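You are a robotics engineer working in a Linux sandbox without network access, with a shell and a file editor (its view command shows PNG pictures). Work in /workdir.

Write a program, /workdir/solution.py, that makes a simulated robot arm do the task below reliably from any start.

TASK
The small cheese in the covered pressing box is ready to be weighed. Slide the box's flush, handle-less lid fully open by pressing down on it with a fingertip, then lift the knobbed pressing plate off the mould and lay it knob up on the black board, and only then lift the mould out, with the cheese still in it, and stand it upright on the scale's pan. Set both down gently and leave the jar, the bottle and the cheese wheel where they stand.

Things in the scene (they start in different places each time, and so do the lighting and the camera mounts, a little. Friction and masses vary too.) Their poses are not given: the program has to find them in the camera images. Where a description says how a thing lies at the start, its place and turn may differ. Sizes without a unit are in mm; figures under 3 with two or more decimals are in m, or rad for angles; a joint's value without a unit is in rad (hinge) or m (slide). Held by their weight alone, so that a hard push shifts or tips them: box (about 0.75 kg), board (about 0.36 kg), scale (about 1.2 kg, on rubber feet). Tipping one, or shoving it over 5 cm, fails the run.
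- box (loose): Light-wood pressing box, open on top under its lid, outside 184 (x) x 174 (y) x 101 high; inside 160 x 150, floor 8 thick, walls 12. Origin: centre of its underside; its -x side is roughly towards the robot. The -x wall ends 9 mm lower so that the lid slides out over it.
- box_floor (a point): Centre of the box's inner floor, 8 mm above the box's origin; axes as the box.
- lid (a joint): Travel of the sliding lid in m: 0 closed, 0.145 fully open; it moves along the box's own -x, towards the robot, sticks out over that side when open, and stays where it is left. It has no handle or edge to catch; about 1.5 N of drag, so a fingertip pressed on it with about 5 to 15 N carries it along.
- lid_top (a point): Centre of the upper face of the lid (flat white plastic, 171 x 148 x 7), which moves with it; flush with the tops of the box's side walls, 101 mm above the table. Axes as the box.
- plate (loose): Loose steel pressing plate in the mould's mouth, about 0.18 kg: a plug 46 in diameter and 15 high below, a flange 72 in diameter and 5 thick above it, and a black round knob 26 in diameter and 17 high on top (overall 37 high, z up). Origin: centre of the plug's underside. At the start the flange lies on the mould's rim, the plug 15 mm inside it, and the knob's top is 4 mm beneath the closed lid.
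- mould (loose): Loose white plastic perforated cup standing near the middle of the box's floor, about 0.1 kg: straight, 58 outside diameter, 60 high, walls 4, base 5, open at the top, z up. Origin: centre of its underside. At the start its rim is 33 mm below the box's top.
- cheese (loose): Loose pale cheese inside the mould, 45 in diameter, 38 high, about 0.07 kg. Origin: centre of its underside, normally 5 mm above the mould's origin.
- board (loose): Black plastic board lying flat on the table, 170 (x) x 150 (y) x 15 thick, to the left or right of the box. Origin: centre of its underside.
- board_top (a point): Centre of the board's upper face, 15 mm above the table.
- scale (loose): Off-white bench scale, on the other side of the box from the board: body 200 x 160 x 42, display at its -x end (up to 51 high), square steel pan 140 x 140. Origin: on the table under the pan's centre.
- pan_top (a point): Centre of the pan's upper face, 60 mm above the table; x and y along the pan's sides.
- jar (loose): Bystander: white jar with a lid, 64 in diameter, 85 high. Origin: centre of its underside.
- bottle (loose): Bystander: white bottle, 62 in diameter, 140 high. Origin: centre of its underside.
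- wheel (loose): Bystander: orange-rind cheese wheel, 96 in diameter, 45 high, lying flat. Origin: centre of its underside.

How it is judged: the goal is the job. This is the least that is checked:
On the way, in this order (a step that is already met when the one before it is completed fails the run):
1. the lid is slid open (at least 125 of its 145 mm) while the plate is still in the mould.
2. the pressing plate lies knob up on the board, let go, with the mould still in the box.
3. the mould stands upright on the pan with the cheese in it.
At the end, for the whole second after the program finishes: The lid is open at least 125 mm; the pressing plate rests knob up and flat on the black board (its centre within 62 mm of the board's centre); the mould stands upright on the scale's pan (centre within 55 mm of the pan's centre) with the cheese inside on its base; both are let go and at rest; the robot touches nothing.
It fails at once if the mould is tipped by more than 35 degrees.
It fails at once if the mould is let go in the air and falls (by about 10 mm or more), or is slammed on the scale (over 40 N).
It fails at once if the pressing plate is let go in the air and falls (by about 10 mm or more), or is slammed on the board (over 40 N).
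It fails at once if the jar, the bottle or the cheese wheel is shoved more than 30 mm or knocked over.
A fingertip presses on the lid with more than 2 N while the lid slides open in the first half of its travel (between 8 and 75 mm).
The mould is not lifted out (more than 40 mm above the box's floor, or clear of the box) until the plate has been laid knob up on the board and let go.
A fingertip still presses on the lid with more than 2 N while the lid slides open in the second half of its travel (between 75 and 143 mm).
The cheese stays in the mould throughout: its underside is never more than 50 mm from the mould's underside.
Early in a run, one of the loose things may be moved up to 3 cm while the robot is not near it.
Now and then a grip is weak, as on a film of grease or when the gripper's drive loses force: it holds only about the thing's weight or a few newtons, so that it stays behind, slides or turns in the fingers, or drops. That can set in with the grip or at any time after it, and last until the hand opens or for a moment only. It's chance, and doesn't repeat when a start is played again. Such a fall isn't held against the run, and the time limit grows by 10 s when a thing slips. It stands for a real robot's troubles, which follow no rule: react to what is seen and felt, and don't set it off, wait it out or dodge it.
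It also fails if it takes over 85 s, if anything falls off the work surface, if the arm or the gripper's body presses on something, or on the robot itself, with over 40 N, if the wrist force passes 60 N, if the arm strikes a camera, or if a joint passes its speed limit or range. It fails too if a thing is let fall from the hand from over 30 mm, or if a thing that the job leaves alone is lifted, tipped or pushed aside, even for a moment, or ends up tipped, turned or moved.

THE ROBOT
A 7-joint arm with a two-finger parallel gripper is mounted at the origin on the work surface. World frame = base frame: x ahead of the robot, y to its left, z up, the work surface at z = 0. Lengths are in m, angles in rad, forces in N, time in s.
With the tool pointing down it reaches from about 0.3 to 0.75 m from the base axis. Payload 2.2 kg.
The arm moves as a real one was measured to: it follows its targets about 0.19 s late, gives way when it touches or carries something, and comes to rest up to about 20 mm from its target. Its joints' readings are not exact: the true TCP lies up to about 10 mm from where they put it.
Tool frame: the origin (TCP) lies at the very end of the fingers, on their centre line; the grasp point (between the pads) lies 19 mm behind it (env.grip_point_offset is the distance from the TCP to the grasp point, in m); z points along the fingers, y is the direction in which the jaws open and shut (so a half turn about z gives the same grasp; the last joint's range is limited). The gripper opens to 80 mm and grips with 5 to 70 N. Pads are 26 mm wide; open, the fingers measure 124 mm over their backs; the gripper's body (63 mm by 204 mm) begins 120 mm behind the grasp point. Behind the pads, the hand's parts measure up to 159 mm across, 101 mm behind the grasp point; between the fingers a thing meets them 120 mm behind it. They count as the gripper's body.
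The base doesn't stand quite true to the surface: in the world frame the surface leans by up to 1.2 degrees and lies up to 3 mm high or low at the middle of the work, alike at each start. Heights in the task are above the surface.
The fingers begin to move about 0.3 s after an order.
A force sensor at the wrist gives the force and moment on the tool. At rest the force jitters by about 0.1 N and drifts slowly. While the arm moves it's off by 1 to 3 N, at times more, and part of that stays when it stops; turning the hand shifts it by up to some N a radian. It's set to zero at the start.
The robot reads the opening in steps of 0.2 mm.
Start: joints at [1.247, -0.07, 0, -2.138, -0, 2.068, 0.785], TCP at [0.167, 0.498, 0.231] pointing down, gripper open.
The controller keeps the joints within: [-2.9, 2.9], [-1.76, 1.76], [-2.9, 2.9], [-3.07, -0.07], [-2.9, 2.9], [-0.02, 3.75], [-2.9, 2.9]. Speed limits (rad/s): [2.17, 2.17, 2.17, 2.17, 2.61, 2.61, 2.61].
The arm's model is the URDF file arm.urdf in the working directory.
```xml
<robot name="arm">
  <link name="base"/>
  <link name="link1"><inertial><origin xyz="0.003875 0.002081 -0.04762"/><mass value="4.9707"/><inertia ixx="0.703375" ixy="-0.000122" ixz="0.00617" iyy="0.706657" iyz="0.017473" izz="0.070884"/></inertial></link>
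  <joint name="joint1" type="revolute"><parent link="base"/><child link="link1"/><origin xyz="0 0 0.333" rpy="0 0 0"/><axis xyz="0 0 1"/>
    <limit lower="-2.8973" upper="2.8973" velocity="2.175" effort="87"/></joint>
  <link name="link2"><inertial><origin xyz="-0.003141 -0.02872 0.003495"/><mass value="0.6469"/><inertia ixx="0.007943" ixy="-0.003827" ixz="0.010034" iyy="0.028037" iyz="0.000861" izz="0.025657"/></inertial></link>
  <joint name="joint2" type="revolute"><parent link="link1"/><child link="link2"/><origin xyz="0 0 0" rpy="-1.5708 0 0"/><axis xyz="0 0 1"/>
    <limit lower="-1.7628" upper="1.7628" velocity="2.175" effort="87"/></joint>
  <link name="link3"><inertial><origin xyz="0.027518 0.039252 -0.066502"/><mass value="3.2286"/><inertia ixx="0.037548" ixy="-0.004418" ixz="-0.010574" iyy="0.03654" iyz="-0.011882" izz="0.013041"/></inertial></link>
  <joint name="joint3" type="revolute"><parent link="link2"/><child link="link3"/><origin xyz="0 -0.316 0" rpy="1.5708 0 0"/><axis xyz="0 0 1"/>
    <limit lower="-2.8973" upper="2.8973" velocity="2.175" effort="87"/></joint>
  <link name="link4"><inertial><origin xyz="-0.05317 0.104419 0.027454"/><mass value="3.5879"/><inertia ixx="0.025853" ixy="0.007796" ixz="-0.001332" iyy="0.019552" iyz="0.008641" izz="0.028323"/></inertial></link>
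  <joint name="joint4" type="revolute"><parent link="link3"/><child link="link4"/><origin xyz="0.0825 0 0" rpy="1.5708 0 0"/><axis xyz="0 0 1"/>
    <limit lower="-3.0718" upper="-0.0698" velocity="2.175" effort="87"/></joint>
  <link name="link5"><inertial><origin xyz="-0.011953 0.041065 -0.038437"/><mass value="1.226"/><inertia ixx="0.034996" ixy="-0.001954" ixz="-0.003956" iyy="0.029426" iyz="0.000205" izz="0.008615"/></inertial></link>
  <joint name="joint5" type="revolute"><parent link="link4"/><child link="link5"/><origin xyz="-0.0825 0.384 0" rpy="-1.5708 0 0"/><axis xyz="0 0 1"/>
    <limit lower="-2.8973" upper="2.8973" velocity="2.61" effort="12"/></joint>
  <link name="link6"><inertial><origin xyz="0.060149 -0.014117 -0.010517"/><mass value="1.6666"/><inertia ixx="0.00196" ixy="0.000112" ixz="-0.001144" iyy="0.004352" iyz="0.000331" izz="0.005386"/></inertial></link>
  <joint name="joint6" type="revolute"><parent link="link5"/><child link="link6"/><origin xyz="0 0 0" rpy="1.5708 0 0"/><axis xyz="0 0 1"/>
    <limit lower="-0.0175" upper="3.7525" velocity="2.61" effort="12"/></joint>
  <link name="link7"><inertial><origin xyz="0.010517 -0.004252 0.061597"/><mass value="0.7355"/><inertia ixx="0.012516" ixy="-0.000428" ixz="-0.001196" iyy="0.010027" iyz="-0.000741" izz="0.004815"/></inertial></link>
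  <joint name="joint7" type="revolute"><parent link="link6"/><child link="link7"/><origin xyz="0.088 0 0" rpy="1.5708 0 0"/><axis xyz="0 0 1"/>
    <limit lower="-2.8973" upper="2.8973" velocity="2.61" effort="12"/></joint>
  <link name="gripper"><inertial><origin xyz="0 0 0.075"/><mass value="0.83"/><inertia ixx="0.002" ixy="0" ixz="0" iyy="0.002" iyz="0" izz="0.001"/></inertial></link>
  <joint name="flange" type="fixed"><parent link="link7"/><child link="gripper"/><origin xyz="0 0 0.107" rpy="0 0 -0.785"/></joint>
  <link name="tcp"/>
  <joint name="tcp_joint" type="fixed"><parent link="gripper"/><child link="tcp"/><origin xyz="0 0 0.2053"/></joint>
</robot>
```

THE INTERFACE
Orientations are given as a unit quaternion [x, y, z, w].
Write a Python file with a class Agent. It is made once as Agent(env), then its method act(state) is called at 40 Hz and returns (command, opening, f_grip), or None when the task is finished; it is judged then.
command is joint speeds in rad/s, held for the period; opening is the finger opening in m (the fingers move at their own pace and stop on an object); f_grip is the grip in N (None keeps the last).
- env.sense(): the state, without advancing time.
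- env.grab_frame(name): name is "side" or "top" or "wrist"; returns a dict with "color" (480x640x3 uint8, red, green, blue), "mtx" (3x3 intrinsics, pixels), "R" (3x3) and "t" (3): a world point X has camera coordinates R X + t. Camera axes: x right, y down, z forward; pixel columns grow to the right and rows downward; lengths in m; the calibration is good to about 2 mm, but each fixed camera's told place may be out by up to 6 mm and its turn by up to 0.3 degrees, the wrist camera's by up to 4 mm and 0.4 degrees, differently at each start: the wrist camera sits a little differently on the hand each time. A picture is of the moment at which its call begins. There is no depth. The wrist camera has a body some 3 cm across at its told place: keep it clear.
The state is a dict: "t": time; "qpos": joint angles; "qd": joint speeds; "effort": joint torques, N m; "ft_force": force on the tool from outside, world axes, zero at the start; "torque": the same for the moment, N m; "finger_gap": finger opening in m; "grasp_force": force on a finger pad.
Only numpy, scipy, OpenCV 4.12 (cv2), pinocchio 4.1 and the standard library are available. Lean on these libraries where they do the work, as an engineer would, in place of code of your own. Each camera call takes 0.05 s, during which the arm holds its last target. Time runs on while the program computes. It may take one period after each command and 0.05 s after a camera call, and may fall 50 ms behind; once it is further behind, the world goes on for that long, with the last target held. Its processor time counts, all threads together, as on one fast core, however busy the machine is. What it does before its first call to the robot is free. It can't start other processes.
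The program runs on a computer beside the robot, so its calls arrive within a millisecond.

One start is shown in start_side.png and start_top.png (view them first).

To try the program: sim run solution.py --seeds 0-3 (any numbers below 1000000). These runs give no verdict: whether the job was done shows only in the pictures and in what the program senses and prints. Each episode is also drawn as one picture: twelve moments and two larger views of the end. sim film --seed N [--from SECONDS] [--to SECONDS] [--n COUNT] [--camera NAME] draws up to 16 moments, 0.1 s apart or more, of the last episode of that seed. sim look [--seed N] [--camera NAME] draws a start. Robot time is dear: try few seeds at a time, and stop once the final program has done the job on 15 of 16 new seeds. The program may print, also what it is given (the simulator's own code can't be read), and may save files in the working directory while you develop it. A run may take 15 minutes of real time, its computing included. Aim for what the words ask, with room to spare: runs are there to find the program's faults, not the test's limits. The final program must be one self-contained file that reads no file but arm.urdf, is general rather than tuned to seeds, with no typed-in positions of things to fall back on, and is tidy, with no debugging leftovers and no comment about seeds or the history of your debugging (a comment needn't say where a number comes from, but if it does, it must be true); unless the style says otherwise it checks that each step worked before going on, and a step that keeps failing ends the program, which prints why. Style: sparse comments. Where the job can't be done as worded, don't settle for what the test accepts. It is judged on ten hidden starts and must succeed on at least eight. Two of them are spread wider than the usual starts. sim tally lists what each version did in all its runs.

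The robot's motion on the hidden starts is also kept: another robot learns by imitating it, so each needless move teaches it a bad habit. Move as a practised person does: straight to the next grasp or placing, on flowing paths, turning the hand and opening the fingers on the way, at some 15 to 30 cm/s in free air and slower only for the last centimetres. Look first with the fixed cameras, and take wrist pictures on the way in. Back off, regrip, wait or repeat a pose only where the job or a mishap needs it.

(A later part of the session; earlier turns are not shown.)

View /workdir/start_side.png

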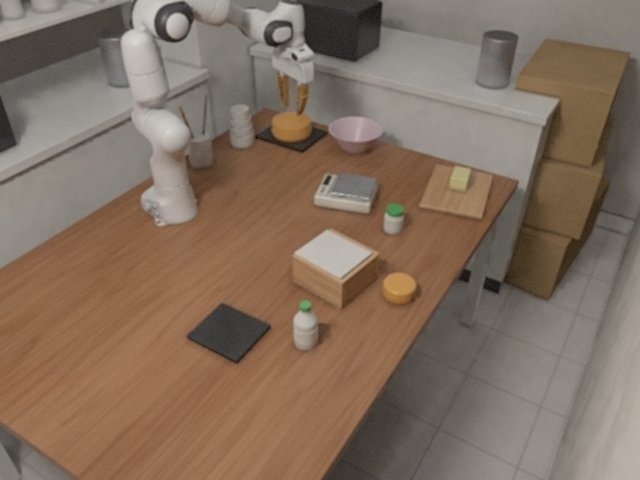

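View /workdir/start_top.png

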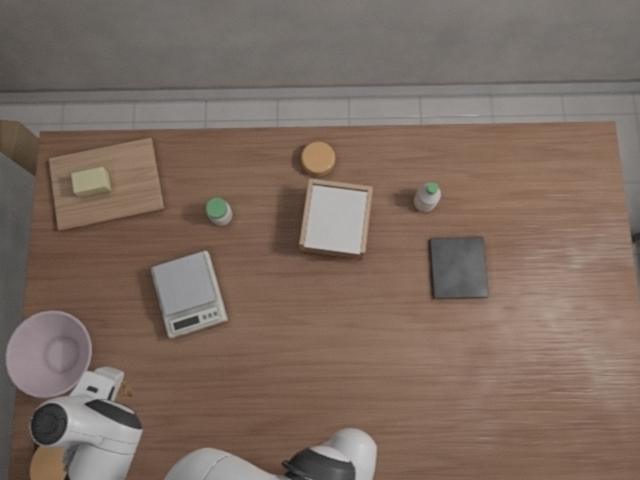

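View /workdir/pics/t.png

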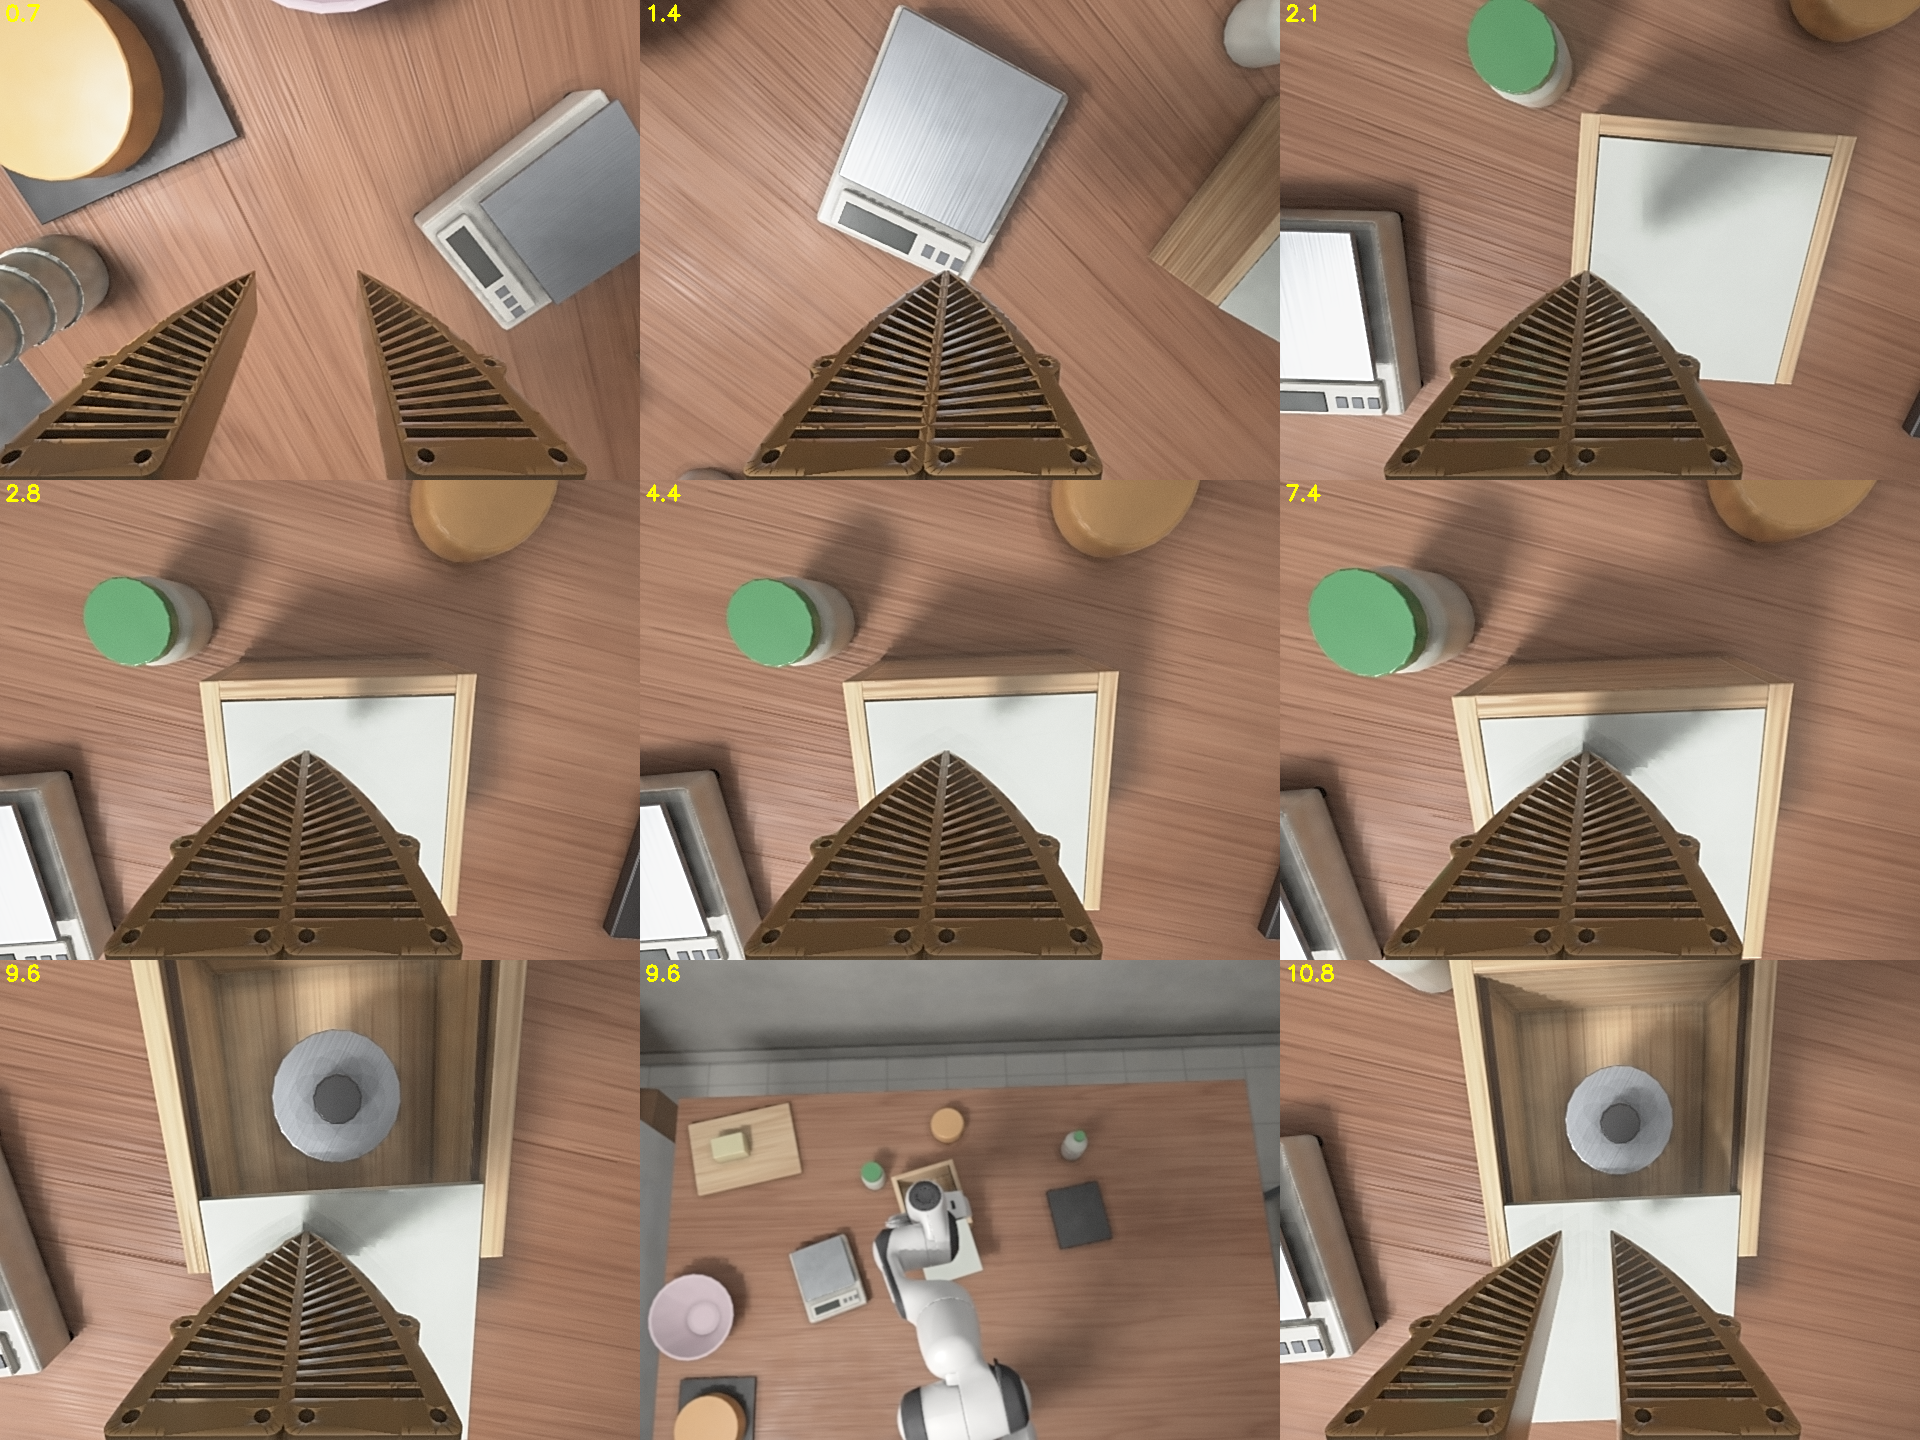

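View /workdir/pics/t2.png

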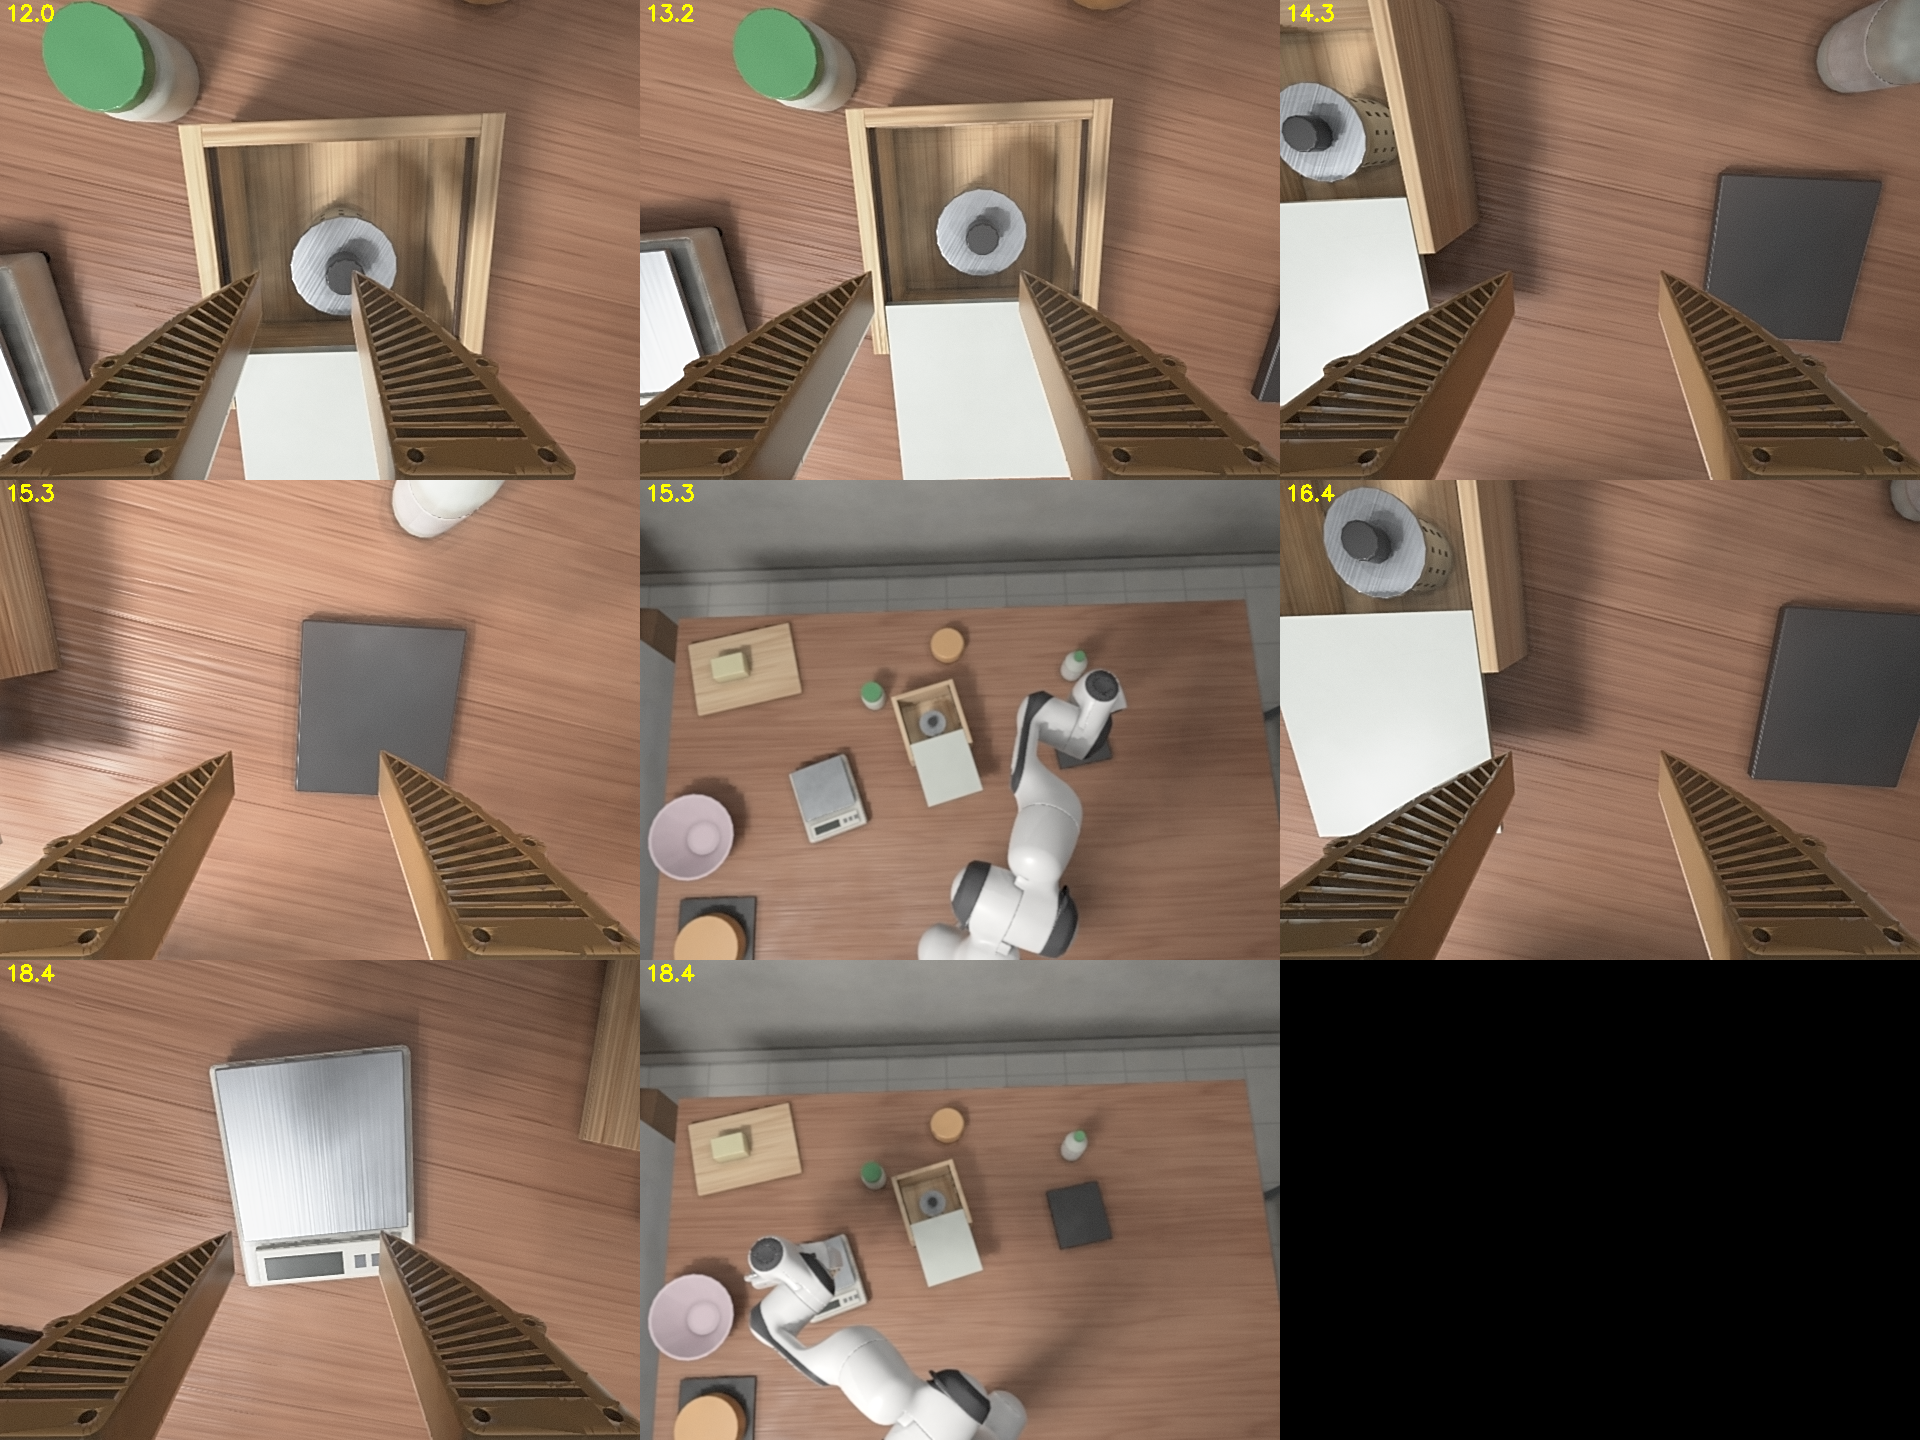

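```bash
cd /workdir; cat > dev/id.py <<'E'
import pickle,glob,numpy as np,cv2,pinocchio as pin
np.set_printoptions(precision=4,suppress=True,linewidth=200)
log,pics=pickle.load(open(sorted(glob.glob('data/probe_*'))[-1],'rb'))
m=pin.buildModelFromUrdf('arm.urdf'); d=m.createData(); F=m.getFrameId('tcp')
t=np.array([l['t'] for l in log]); g=lambda k:np.array([l[k] for l in log])
q,qd,qt,ef=g('qpos'),g('qd'),g('qt'),g('effort')
G=np.array([pin.computeGeneralizedGravity(m,d,x).copy() for x in q])
qdd=np.gradient(qd,t,axis=0)
I=np.array([pin.rnea(m,d,a,b,c).copy() for a,b,c in zip(q,qd,qdd)])-G
tt=np.r_[0,np.c_[t,t+.025].ravel()]; 
free=(t<6.4)|(t>10.1)
for j in range(7):
  for delay in (0,.025,.05,.075,.1):
    qq=np.r_[q[0,j],np.c_[np.r_[q[0,j],qt[:-1,j]],qt[:,j]].ravel()]
    e=np.interp(t-delay,tt,qq)-q[:,j]
    k=free&(abs(qd[:,j])>.015)
    if k.sum()<10: continue
    A=np.c_[qd[:,j],np.sign(qd[:,j]),I[:,j],np.ones(len(t))]
    c=np.linalg.lstsq(A[k],e[k],rcond=None)[0]
    A2=np.c_[e,qd[:,j],np.ones(len(t))]; c2=np.linalg.lstsq(A2,ef[:,j]-G[:,j],rcond=None)[0]
    print(j+1,delay,c,'%.4f'%np.std(A[k]@c-e[k]),c2,'%.3f'%np.std(A2@c2-ef[:,j]+G[:,j]))
for n,st,f in pics:
    if n=='wrist':
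        pin.framesForwardKinematics(m,d,st['qpos']);T=d.oMf[F]
        R=f['R']@T.rotation; c=T.rotation.T@(-f['R'].T@f['t']-T.translation)
        p=f['mtx']@(f['R']@T.translation+f['t']); print(st['t'],c,R.ravel(),p[:2]/p[2],st['finger_gap'])
D=[pickle.load(open(f,'rb')) for f in sorted(glob.glob('data/start_*.pkl'))]
ims=[cv2.resize(x['wrist']['color'][240:340,190:440,::-1],None,fx=2.5,fy=2.5) for x in D]
cv2.imwrite('pics/t.png',np.vstack([np.hstack(ims[i:i+3]) for i in range(0,12,3)]))
W=[f['color'] for n,st,f in pics if n=='wrist']
cv2.imwrite('pics/t2.png',np.vstack([np.hstack([cv2.resize(W[i][240:340,230:380,::-1],None,fx=5,fy=5,interpolation=cv2.INTER_CUBIC) for i in r]) for r in ((4,6),(8,11))]))
E
python3 dev/id.py
```

View /workdir/pics/t.png

View /workdir/pics/t2.png

```text
1 0 [ 0.1749  0.0137  0.0081 -0.0012] 0.0099 [ 56.5871 -10.2833  -0.3184] 0.679
1 0.025 [ 0.1511  0.0129  0.0062 -0.0013] 0.0085 [58.7787 -9.2552 -0.3054] 0.720
1 0.05 [ 0.1278  0.0122  0.0048 -0.0014] 0.0069 [61.4081 -8.2107 -0.2875] 0.739
1 0.075 [ 0.1043  0.0115  0.003  -0.0015] 0.0062 [61.2239 -6.6885 -0.2903] 0.780
1 0.1 [ 0.08    0.0111  0.0008 -0.0016] 0.0066 [51.3757 -4.2341 -0.3653] 0.896
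2 0 [ 0.2198  0.0153  0.0224 -0.006 ] 0.0119 [ 47.6124 -12.0861  -0.7732] 1.561
2 0.025 [ 0.2014  0.0152  0.0187 -0.0066] 0.0096 [ 60.0044 -14.1164  -0.7354] 1.493
2 0.05 [ 0.1829  0.0149  0.0153 -0.0071] 0.0075 [ 74.7977 -16.1415  -0.6933] 1.413
2 0.075 [ 0.1635  0.0145  0.0121 -0.0075] 0.0060 [ 90.7454 -17.6997  -0.6495] 1.335
2 0.1 [ 0.1429  0.0142  0.0089 -0.0078] 0.0055 [103.1823 -17.8463  -0.6182] 1.299
3 0 [ 0.3887  0.0102 -0.0026  0.0063] 0.0099 [38.4744 28.2896 -0.2489] 0.801
3 0.025 [ 0.3867  0.0101 -0.0026  0.0062] 0.0096 [39.5976 27.6424 -0.2588] 0.794
3 0.05 [ 0.3825  0.01   -0.0025  0.006 ] 0.0093 [40.6846 27.0958 -0.2684] 0.788
3 0.075 [ 0.3769  0.0099 -0.0025  0.0059] 0.0091 [41.7609 26.6378 -0.278 ] 0.781
3 0.1 [ 0.3701  0.0098 -0.0024  0.0057] 0.0088 [42.8365 26.2626 -0.2875] 0.775
4 0 [0.2352 0.0175 0.0388 0.0012] 0.0182 [41.6026 -8.017   0.3666] 1.222
4 0.025 [0.2136 0.0177 0.0307 0.0002] 0.0142 [51.0866 -9.6239  0.3896] 1.155
4 0.05 [ 0.192   0.0177  0.0239 -0.0006] 0.0107 [ 60.9649 -10.8907   0.4109] 1.088
4 0.075 [ 0.1696  0.0176  0.0166 -0.0014] 0.0081 [ 69.3511 -11.3314   0.4275] 1.038
4 0.1 [ 0.146   0.0176  0.0085 -0.0022] 0.0070 [ 72.5782 -10.307    0.431 ] 1.045
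6 0 [ 0.169   0.024  -0.049  -0.0068] 0.0091 [18.0213 -3.5535  0.0048] 0.425
6 0.025 [ 0.1559  0.0236 -0.0386 -0.0068] 0.0081 [19.1273 -3.6192  0.0117] 0.416
6 0.05 [ 0.1415  0.0233 -0.0293 -0.0067] 0.0072 [20.0443 -3.5591  0.0174] 0.409
6 0.075 [ 0.1252  0.0231 -0.0189 -0.0066] 0.0064 [20.7187 -3.3573  0.0215] 0.404
6 0.1 [ 0.1061  0.0229 -0.0072 -0.0065] 0.0060 [21.1041 -3.0099  0.0238] 0.402
7 0 [ 0.175   0.0127 -1.6631 -0.0014] 0.0142 [11.7774 -1.8141  0.0553] 0.172
7 0.025 [ 0.1508  0.0128 -1.3487 -0.0015] 0.0114 [14.6194 -2.0102  0.0527] 0.154
7 0.05 [ 0.1272  0.0128 -1.1474 -0.0015] 0.0084 [17.8474 -2.1309  0.0499] 0.129
7 0.075 [ 0.1033  0.0127 -1.0304 -0.0016] 0.0054 [20.8125 -2.0606  0.0474] 0.104
7 0.1 [ 0.0786  0.0128 -0.7949 -0.0016] 0.0043 [22.3807 -1.7035  0.0462] 0.092
0.05 [ 0.0812  0.0058 -0.1851] [ 0.001   1.      0.001  -0.9616  0.0013 -0.2746 -0.2746 -0.0007  0.9616] [311.7281 287.287 ] 0.080522
0.7 [ 0.0811  0.0058 -0.1851] [ 0.0011  1.      0.001  -0.9615  0.0013 -0.2746 -0.2746 -0.0006  0.9615] [311.7203 287.2818] 0.054768000000000004
1.4 [ 0.0812  0.0058 -0.1851] [ 0.0011  1.      0.001  -0.9615  0.0013 -0.2746 -0.2746 -0.0007  0.9615] [311.7639 287.2958] 0.0004890000000000001
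2.1 [ 0.0812  0.0058 -0.1852] [ 0.0011  1.      0.0009 -0.9616  0.0013 -0.2745 -0.2745 -0.0006  0.9616] [311.6847 287.3038] 0.0004890000000000001
2.8 [ 0.0811  0.0058 -0.1851] [ 0.0011  1.      0.001  -0.9615  0.0013 -0.2747 -0.2747 -0.0006  0.9615] [311.7204 287.261 ] 0.0004890000000000001
4.4 [ 0.0811  0.0058 -0.1851] [ 0.0012  1.      0.001  -0.9615  0.0014 -0.2746 -0.2746 -0.0006  0.9616] [311.7833 287.2723] 0.0004890000000000001
7.375 [ 0.0811  0.0058 -0.1851] [ 0.001   1.      0.001  -0.9615  0.0013 -0.2746 -0.2746 -0.0007  0.9615] [311.7388 287.2687] 0.0004890000000000001
9.575 [ 0.0812  0.0058 -0.1851] [ 0.0011  1.      0.001  -0.9616  0.0013 -0.2746 -0.2746 -0.0006  0.9616] [311.7424 287.3134] 0.0004890000000000001
10.775 [ 0.0811  0.0058 -0.1851] [ 0.001   1.      0.001  -0.9615  0.0012 -0.2747 -0.2747 -0.0007  0.9615] [311.734  287.2814] 0.02608
11.975 [ 0.0811  0.0058 -0.1851] [ 0.0011  1.      0.001  -0.9615  0.0013 -0.2747 -0.2747 -0.0006  0.9615] [311.7658 287.248 ] 0.050041
13.175 [ 0.0812  0.0058 -0.1851] [ 0.001   1.      0.001  -0.9615  0.0012 -0.2747 -0.2747 -0.0007  0.9615] [311.7046 287.299 ] 0.080033
14.275 [ 0.0811  0.0058 -0.1851] [ 0.001   1.      0.001  -0.9616  0.0012 -0.2746 -0.2746 -0.0007  0.9616] [311.7111 287.2586] 0.080033
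15.275 [ 0.0811  0.0058 -0.1851] [ 0.001   1.      0.001  -0.9615  0.0012 -0.2746 -0.2746 -0.0007  0.9615] [311.6871 287.2607] 0.080033
16.375 [ 0.0811  0.0059 -0.1851] [ 0.001   1.      0.001  -0.9616  0.0012 -0.2746 -0.2746 -0.0007  0.9616] [311.6716 287.2869] 0.080033
18.375 [ 0.0811  0.0058 -0.1851] [ 0.0011  1.      0.001  -0.9615  0.0013 -0.2746 -0.2746 -0.0006  0.9615] [311.7326 287.2705] 0.080033
```

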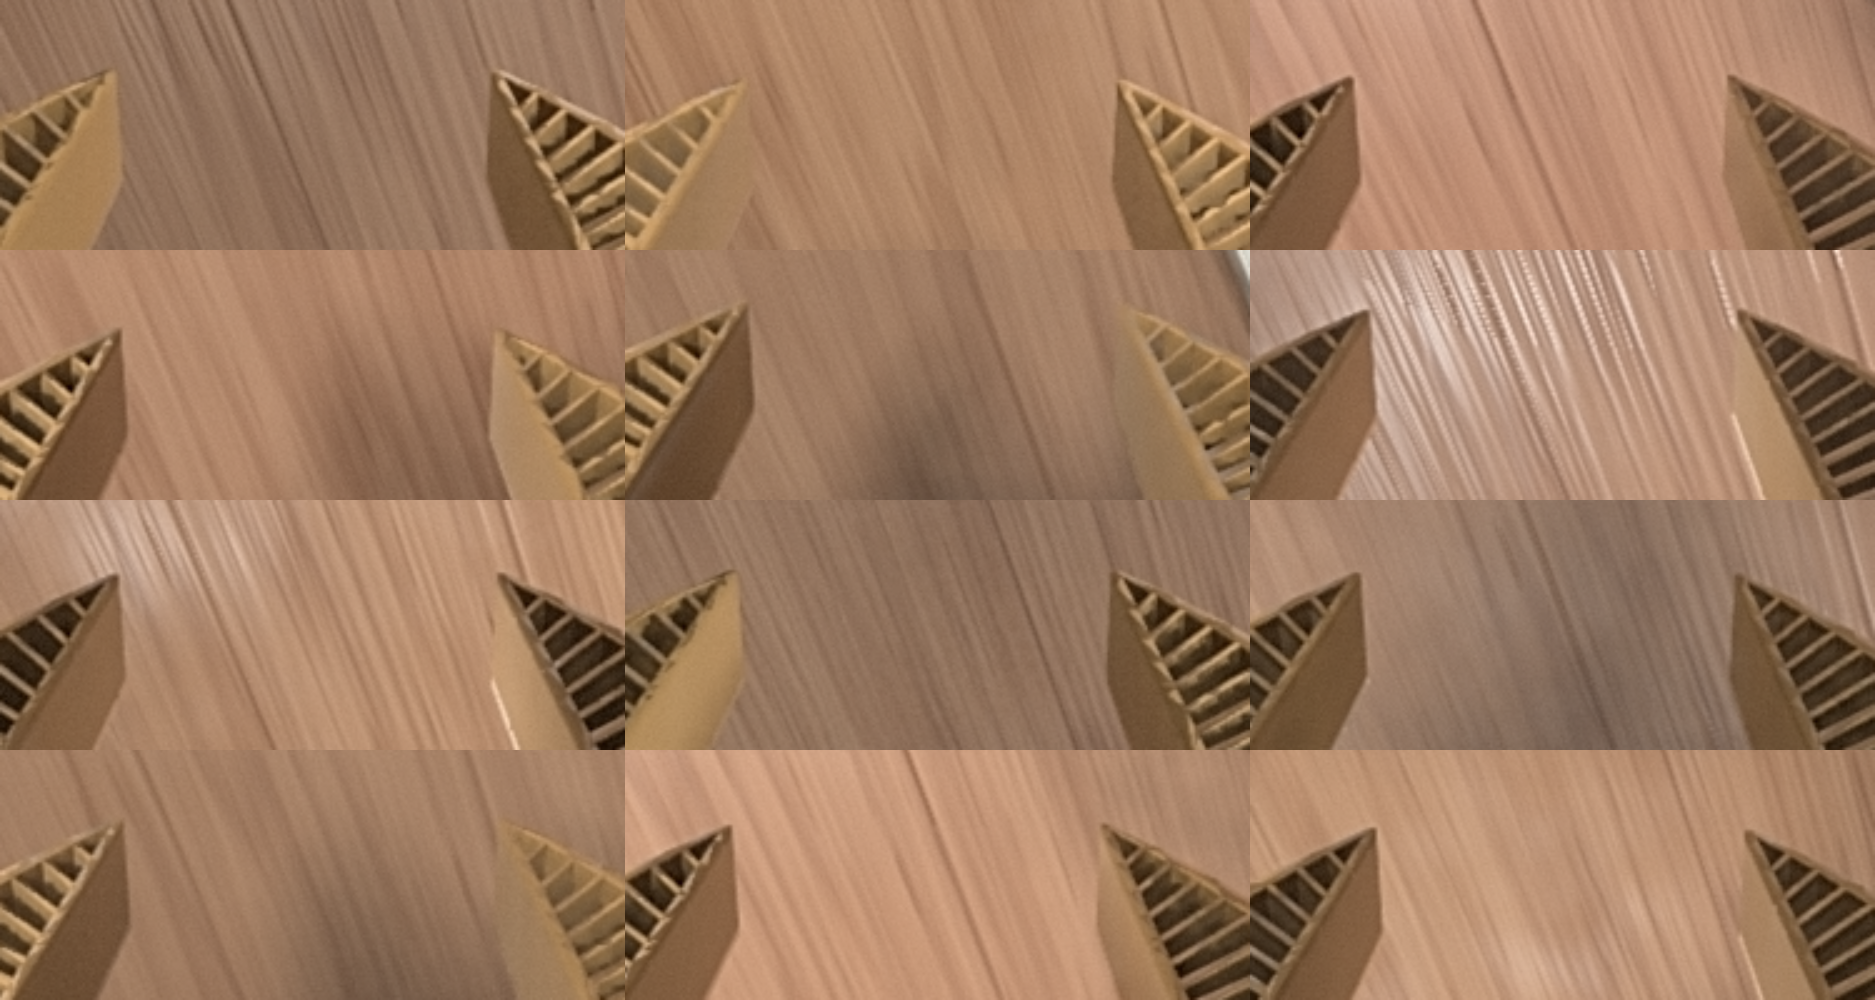

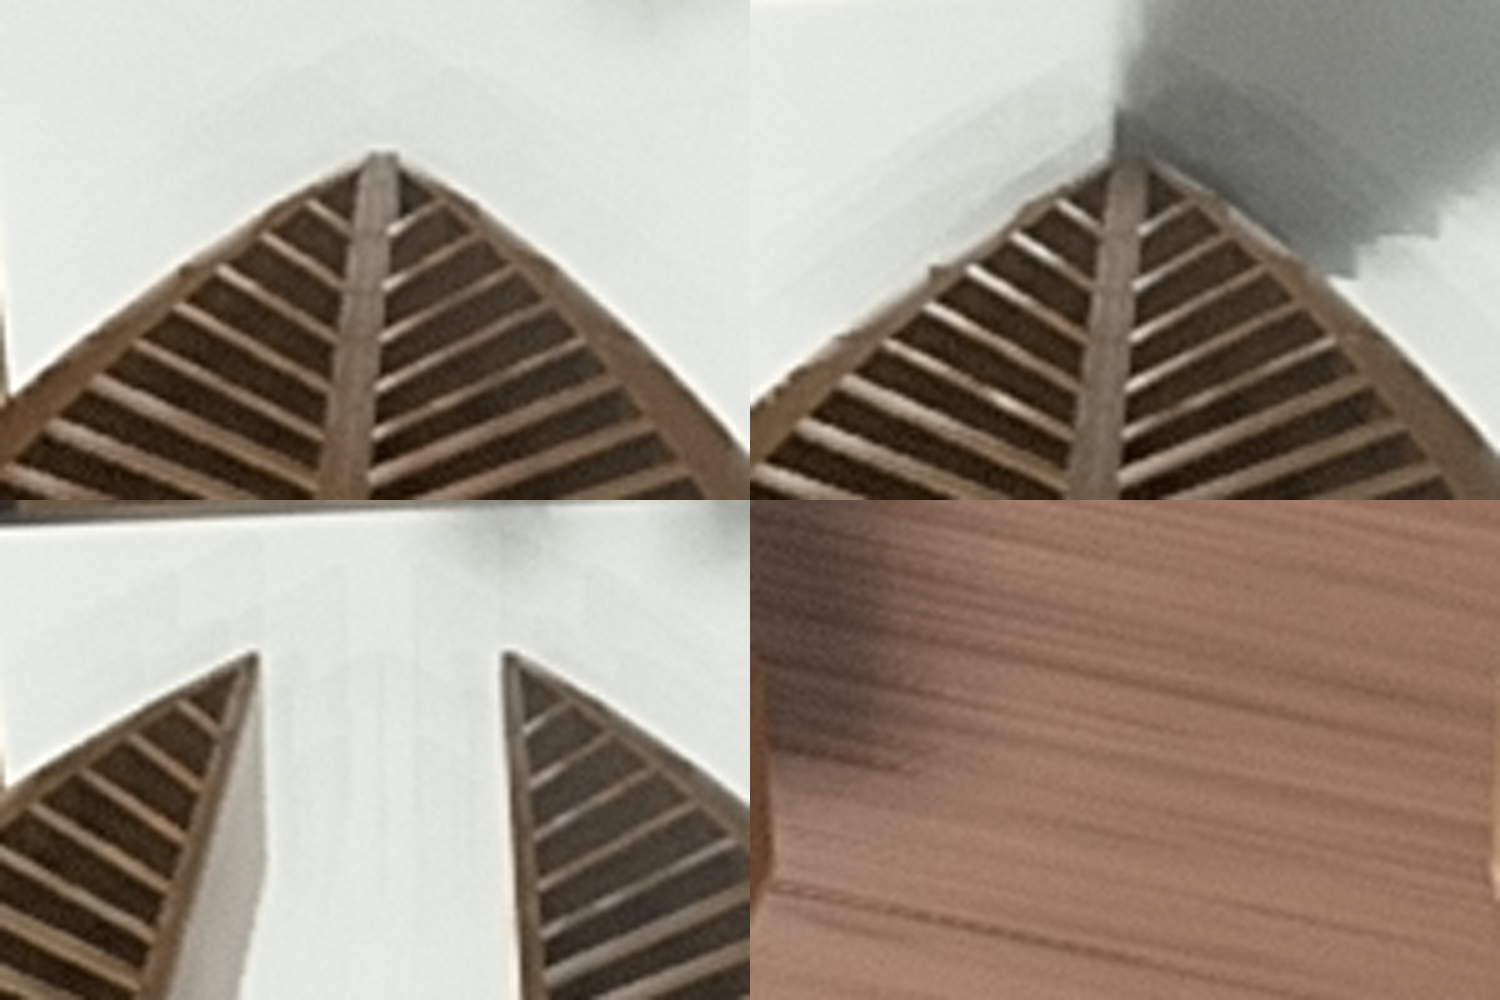

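```bash
cd /workdir; cat > dev/id2.py <<'E'
exec(open('dev/id.py').read().split('for j in range(7)')[0])
J=np.array([pin.computeFrameJacobian(m,d,x,m.getFrameId('gripper'),pin.LOCAL_WORLD_ALIGNED).copy() for x in q])
def delayed(delay): return np.array([np.interp(t-delay,tt,np.r_[q[0,j],np.c_[np.r_[q[0,j],qt[:-1,j]],qt[:,j]].ravel()]) for j in range(7)]).T
def cols(v):
    A=np.einsum('nij,nik,nk->nj',J[:,:3],J[:,:3],v);B=np.einsum('nij,nik,nk->nj',J[:,3:],J[:,3:],v)
    return np.concatenate([A[...,None],B[...,None],v[:,:,None]*np.eye(7)],2)
one=np.ones((len(t),7,1))*np.eye(7)
for delay in (0,.025,.05,.06,.075,.09,.1,.125):
    e=delayed(delay)-q
    A=np.concatenate([cols(e),-cols(qd),one],2).reshape(-1,25); y=(ef-G).ravel()
    c=np.linalg.lstsq(A,y,rcond=None)[0]; print(delay,np.round(c,1),np.std((A@c-y).reshape(-1,7),0))
for j in range(7):
    k=free&(abs(qd[:,j])>.015)
    if k.sum()<10: continue
    A=np.c_[qd[:,j],np.sign(qd[:,j]),qdd[:,j],np.ones(len(t))]; y=(ef-G-I)[:,j]
    c=np.linalg.lstsq(A[k],y[k],rcond=None)[0]; print(j+1,c,np.std(A[k]@c-y[k]))
for l in log[245:275]: print(l['t'],l['ft_force'],l['x'][2])
E
python3 dev/id2.py
```

```text
0 [274.5  14.7  14.8  18.   50.8  19.2 180.2  19.8   6.   42.    3.3   3.2   5.   18.1   4.   -5.1   2.7   1.1  -0.6  -1.   -0.4   0.5   0.    0.1   0.1] [0.7809 0.6353 0.5277 0.6295 0.0443 0.142  0.0968]
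0.025 [309.8  14.5  23.4  22.5  50.4  23.3 136.3  21.7   7.5  40.9   2.8   4.2   5.8  13.9   5.   -3.7   2.7   1.2  -0.6  -1.   -0.4   0.5   0.    0.1   0.1] [0.6969 0.4639 0.4807 0.4661 0.0344 0.1019 0.0772]
0.05 [351.   15.   34.5  26.6  49.3  26.3  92.4  23.3   8.8  38.9   2.5   5.2   6.3   8.9   5.7  -2.1   2.4   1.2  -0.5  -1.   -0.3   0.6   0.    0.1   0.1] [0.4911 0.2715 0.3437 0.2743 0.0236 0.0593 0.0495]
0.06 [370.9  15.5  40.1  27.7  48.8  26.8  71.7  23.8   9.   38.    2.4   5.5   6.3   7.3   5.7  -2.2   2.3   1.1  -0.4  -1.   -0.3   0.6   0.    0.2   0.1] [0.328  0.1923 0.227  0.1844 0.0192 0.0417 0.0347]
0.075 [390.6  15.7  44.1  30.   48.4  27.3  56.6  24.5   9.4  34.7   2.2   5.4   6.5   3.6   5.7  -2.6   2.    1.1  -0.4  -1.   -0.3   0.6   0.    0.2   0.1] [0.1038 0.1473 0.0626 0.0781 0.0166 0.0253 0.0252]
0.09 [403.3  15.6  45.2  32.1  49.2  26.8  42.8  25.1   9.6  30.2   1.9   4.8   6.5   2.6   5.3  -3.9   1.8   0.9  -0.4  -1.   -0.3   0.6   0.    0.2   0.1] [0.2903 0.2073 0.197  0.1277 0.0206 0.0313 0.0369]
0.1 [400.3  14.9  41.9  34.4  50.1  26.7  47.3  25.5   9.8  26.1   1.8   4.1   6.6   1.2   5.   -5.    1.6   0.9  -0.4  -1.   -0.4   0.6   0.    0.2   0.1] [0.4912 0.2695 0.3409 0.2033 0.0268 0.0429 0.0506]
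0.125 [392.9  13.7  35.   37.4  51.1  24.6  59.1  26.   10.3  16.    1.4   2.5   6.3  -3.1   4.   -5.3   1.1   0.6  -0.5  -1.   -0.4   0.6   0.    0.2   0.1] [0.7488 0.429  0.526  0.3525 0.0386 0.076  0.0698]
1 [-0.4288  0.8154  0.0249 -0.4415] 0.3559042349509362
2 [-0.2399  1.0429  0.1176 -1.8175] 0.13728244780898535
3 [ 4.7422  0.5844  0.3356 -0.1253] 0.2623898131941052
4 [-0.1285  0.7267  0.0916  0.9109] 0.08409129043765629
6 [0.0207 0.706  0.0352 0.0742] 0.024801019845130088
7 [-0.0146  0.3389  0.0361 -0.0082] 0.01960239296080375
6.475 [-4.3541 -0.7236 -0.2428] 0.10679701573132583
6.5 [-4.531  -0.96   -0.1489] 0.10617306149049366
6.525 [-4.5391 -0.9258  0.6235] 0.10553497894368147
6.55 [-5.5536 -0.2753  4.116 ] 0.10500157880799532
6.575 [-6.2098 -0.5814  5.7764] 0.10486216669167314
6.6 [-5.8029 -0.6258  4.8571] 0.10493022712306332
6.625 [-5.8748 -0.6012  4.74  ] 0.1049847680278797
6.65 [-6.0729 -0.7944  4.6141] 0.10495406994010459
6.675 [-6.1228 -0.9899  4.6152] 0.10495264748485539
6.7 [-6.2595 -1.0792  4.7613] 0.10499108536054019
6.725 [-6.0569 -0.9717  5.1324] 0.10492876061585099
6.75 [-6.0926 -0.7432  5.1083] 0.10491362369521345
6.775 [-6.1332 -0.7919  5.137 ] 0.10490670968831117
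6.8 [-6.3721 -0.6922  5.1361] 0.10489052963579282
6.825 [-6.314  -0.7425  5.8931] 0.1048434435729454
6.85 [-6.2816 -0.6364  6.0949] 0.10477390041054546
6.875 [-6.0864 -0.6855  6.5144] 0.10476966489856826
6.9 [-6.2924 -0.8213  6.5259] 0.10475067943258304
6.925 [-6.5182 -0.6139  6.9492] 0.10469987952002979
6.95 [-6.8606 -0.8098  7.6002] 0.10466162667191392
6.975 [-6.9924 -0.9474  8.2752] 0.10461132188140143
7.0 [-6.8949 -0.9202  8.2989] 0.10458450044006934
7.025 [-7.052  -0.879   8.3714] 0.10461866067803577
7.05 [-6.7647 -1.0617  8.1847] 0.10460997329428323
7.075 [-6.8892 -0.9014  8.5192] 0.10458005764627959
7.1 [-6.8329 -1.0092  8.2617] 0.10461346066899008
7.125 [-6.7989 -0.8902  8.4926] 0.10462769478838374
7.15 [-6.8652 -0.9776  8.4365] 0.10461953770159399
7.175 [-6.7655 -0.8707  8.2723] 0.104629870377345
7.2 [-6.9448 -1.0555  8.3349] 0.10457034983490715
```

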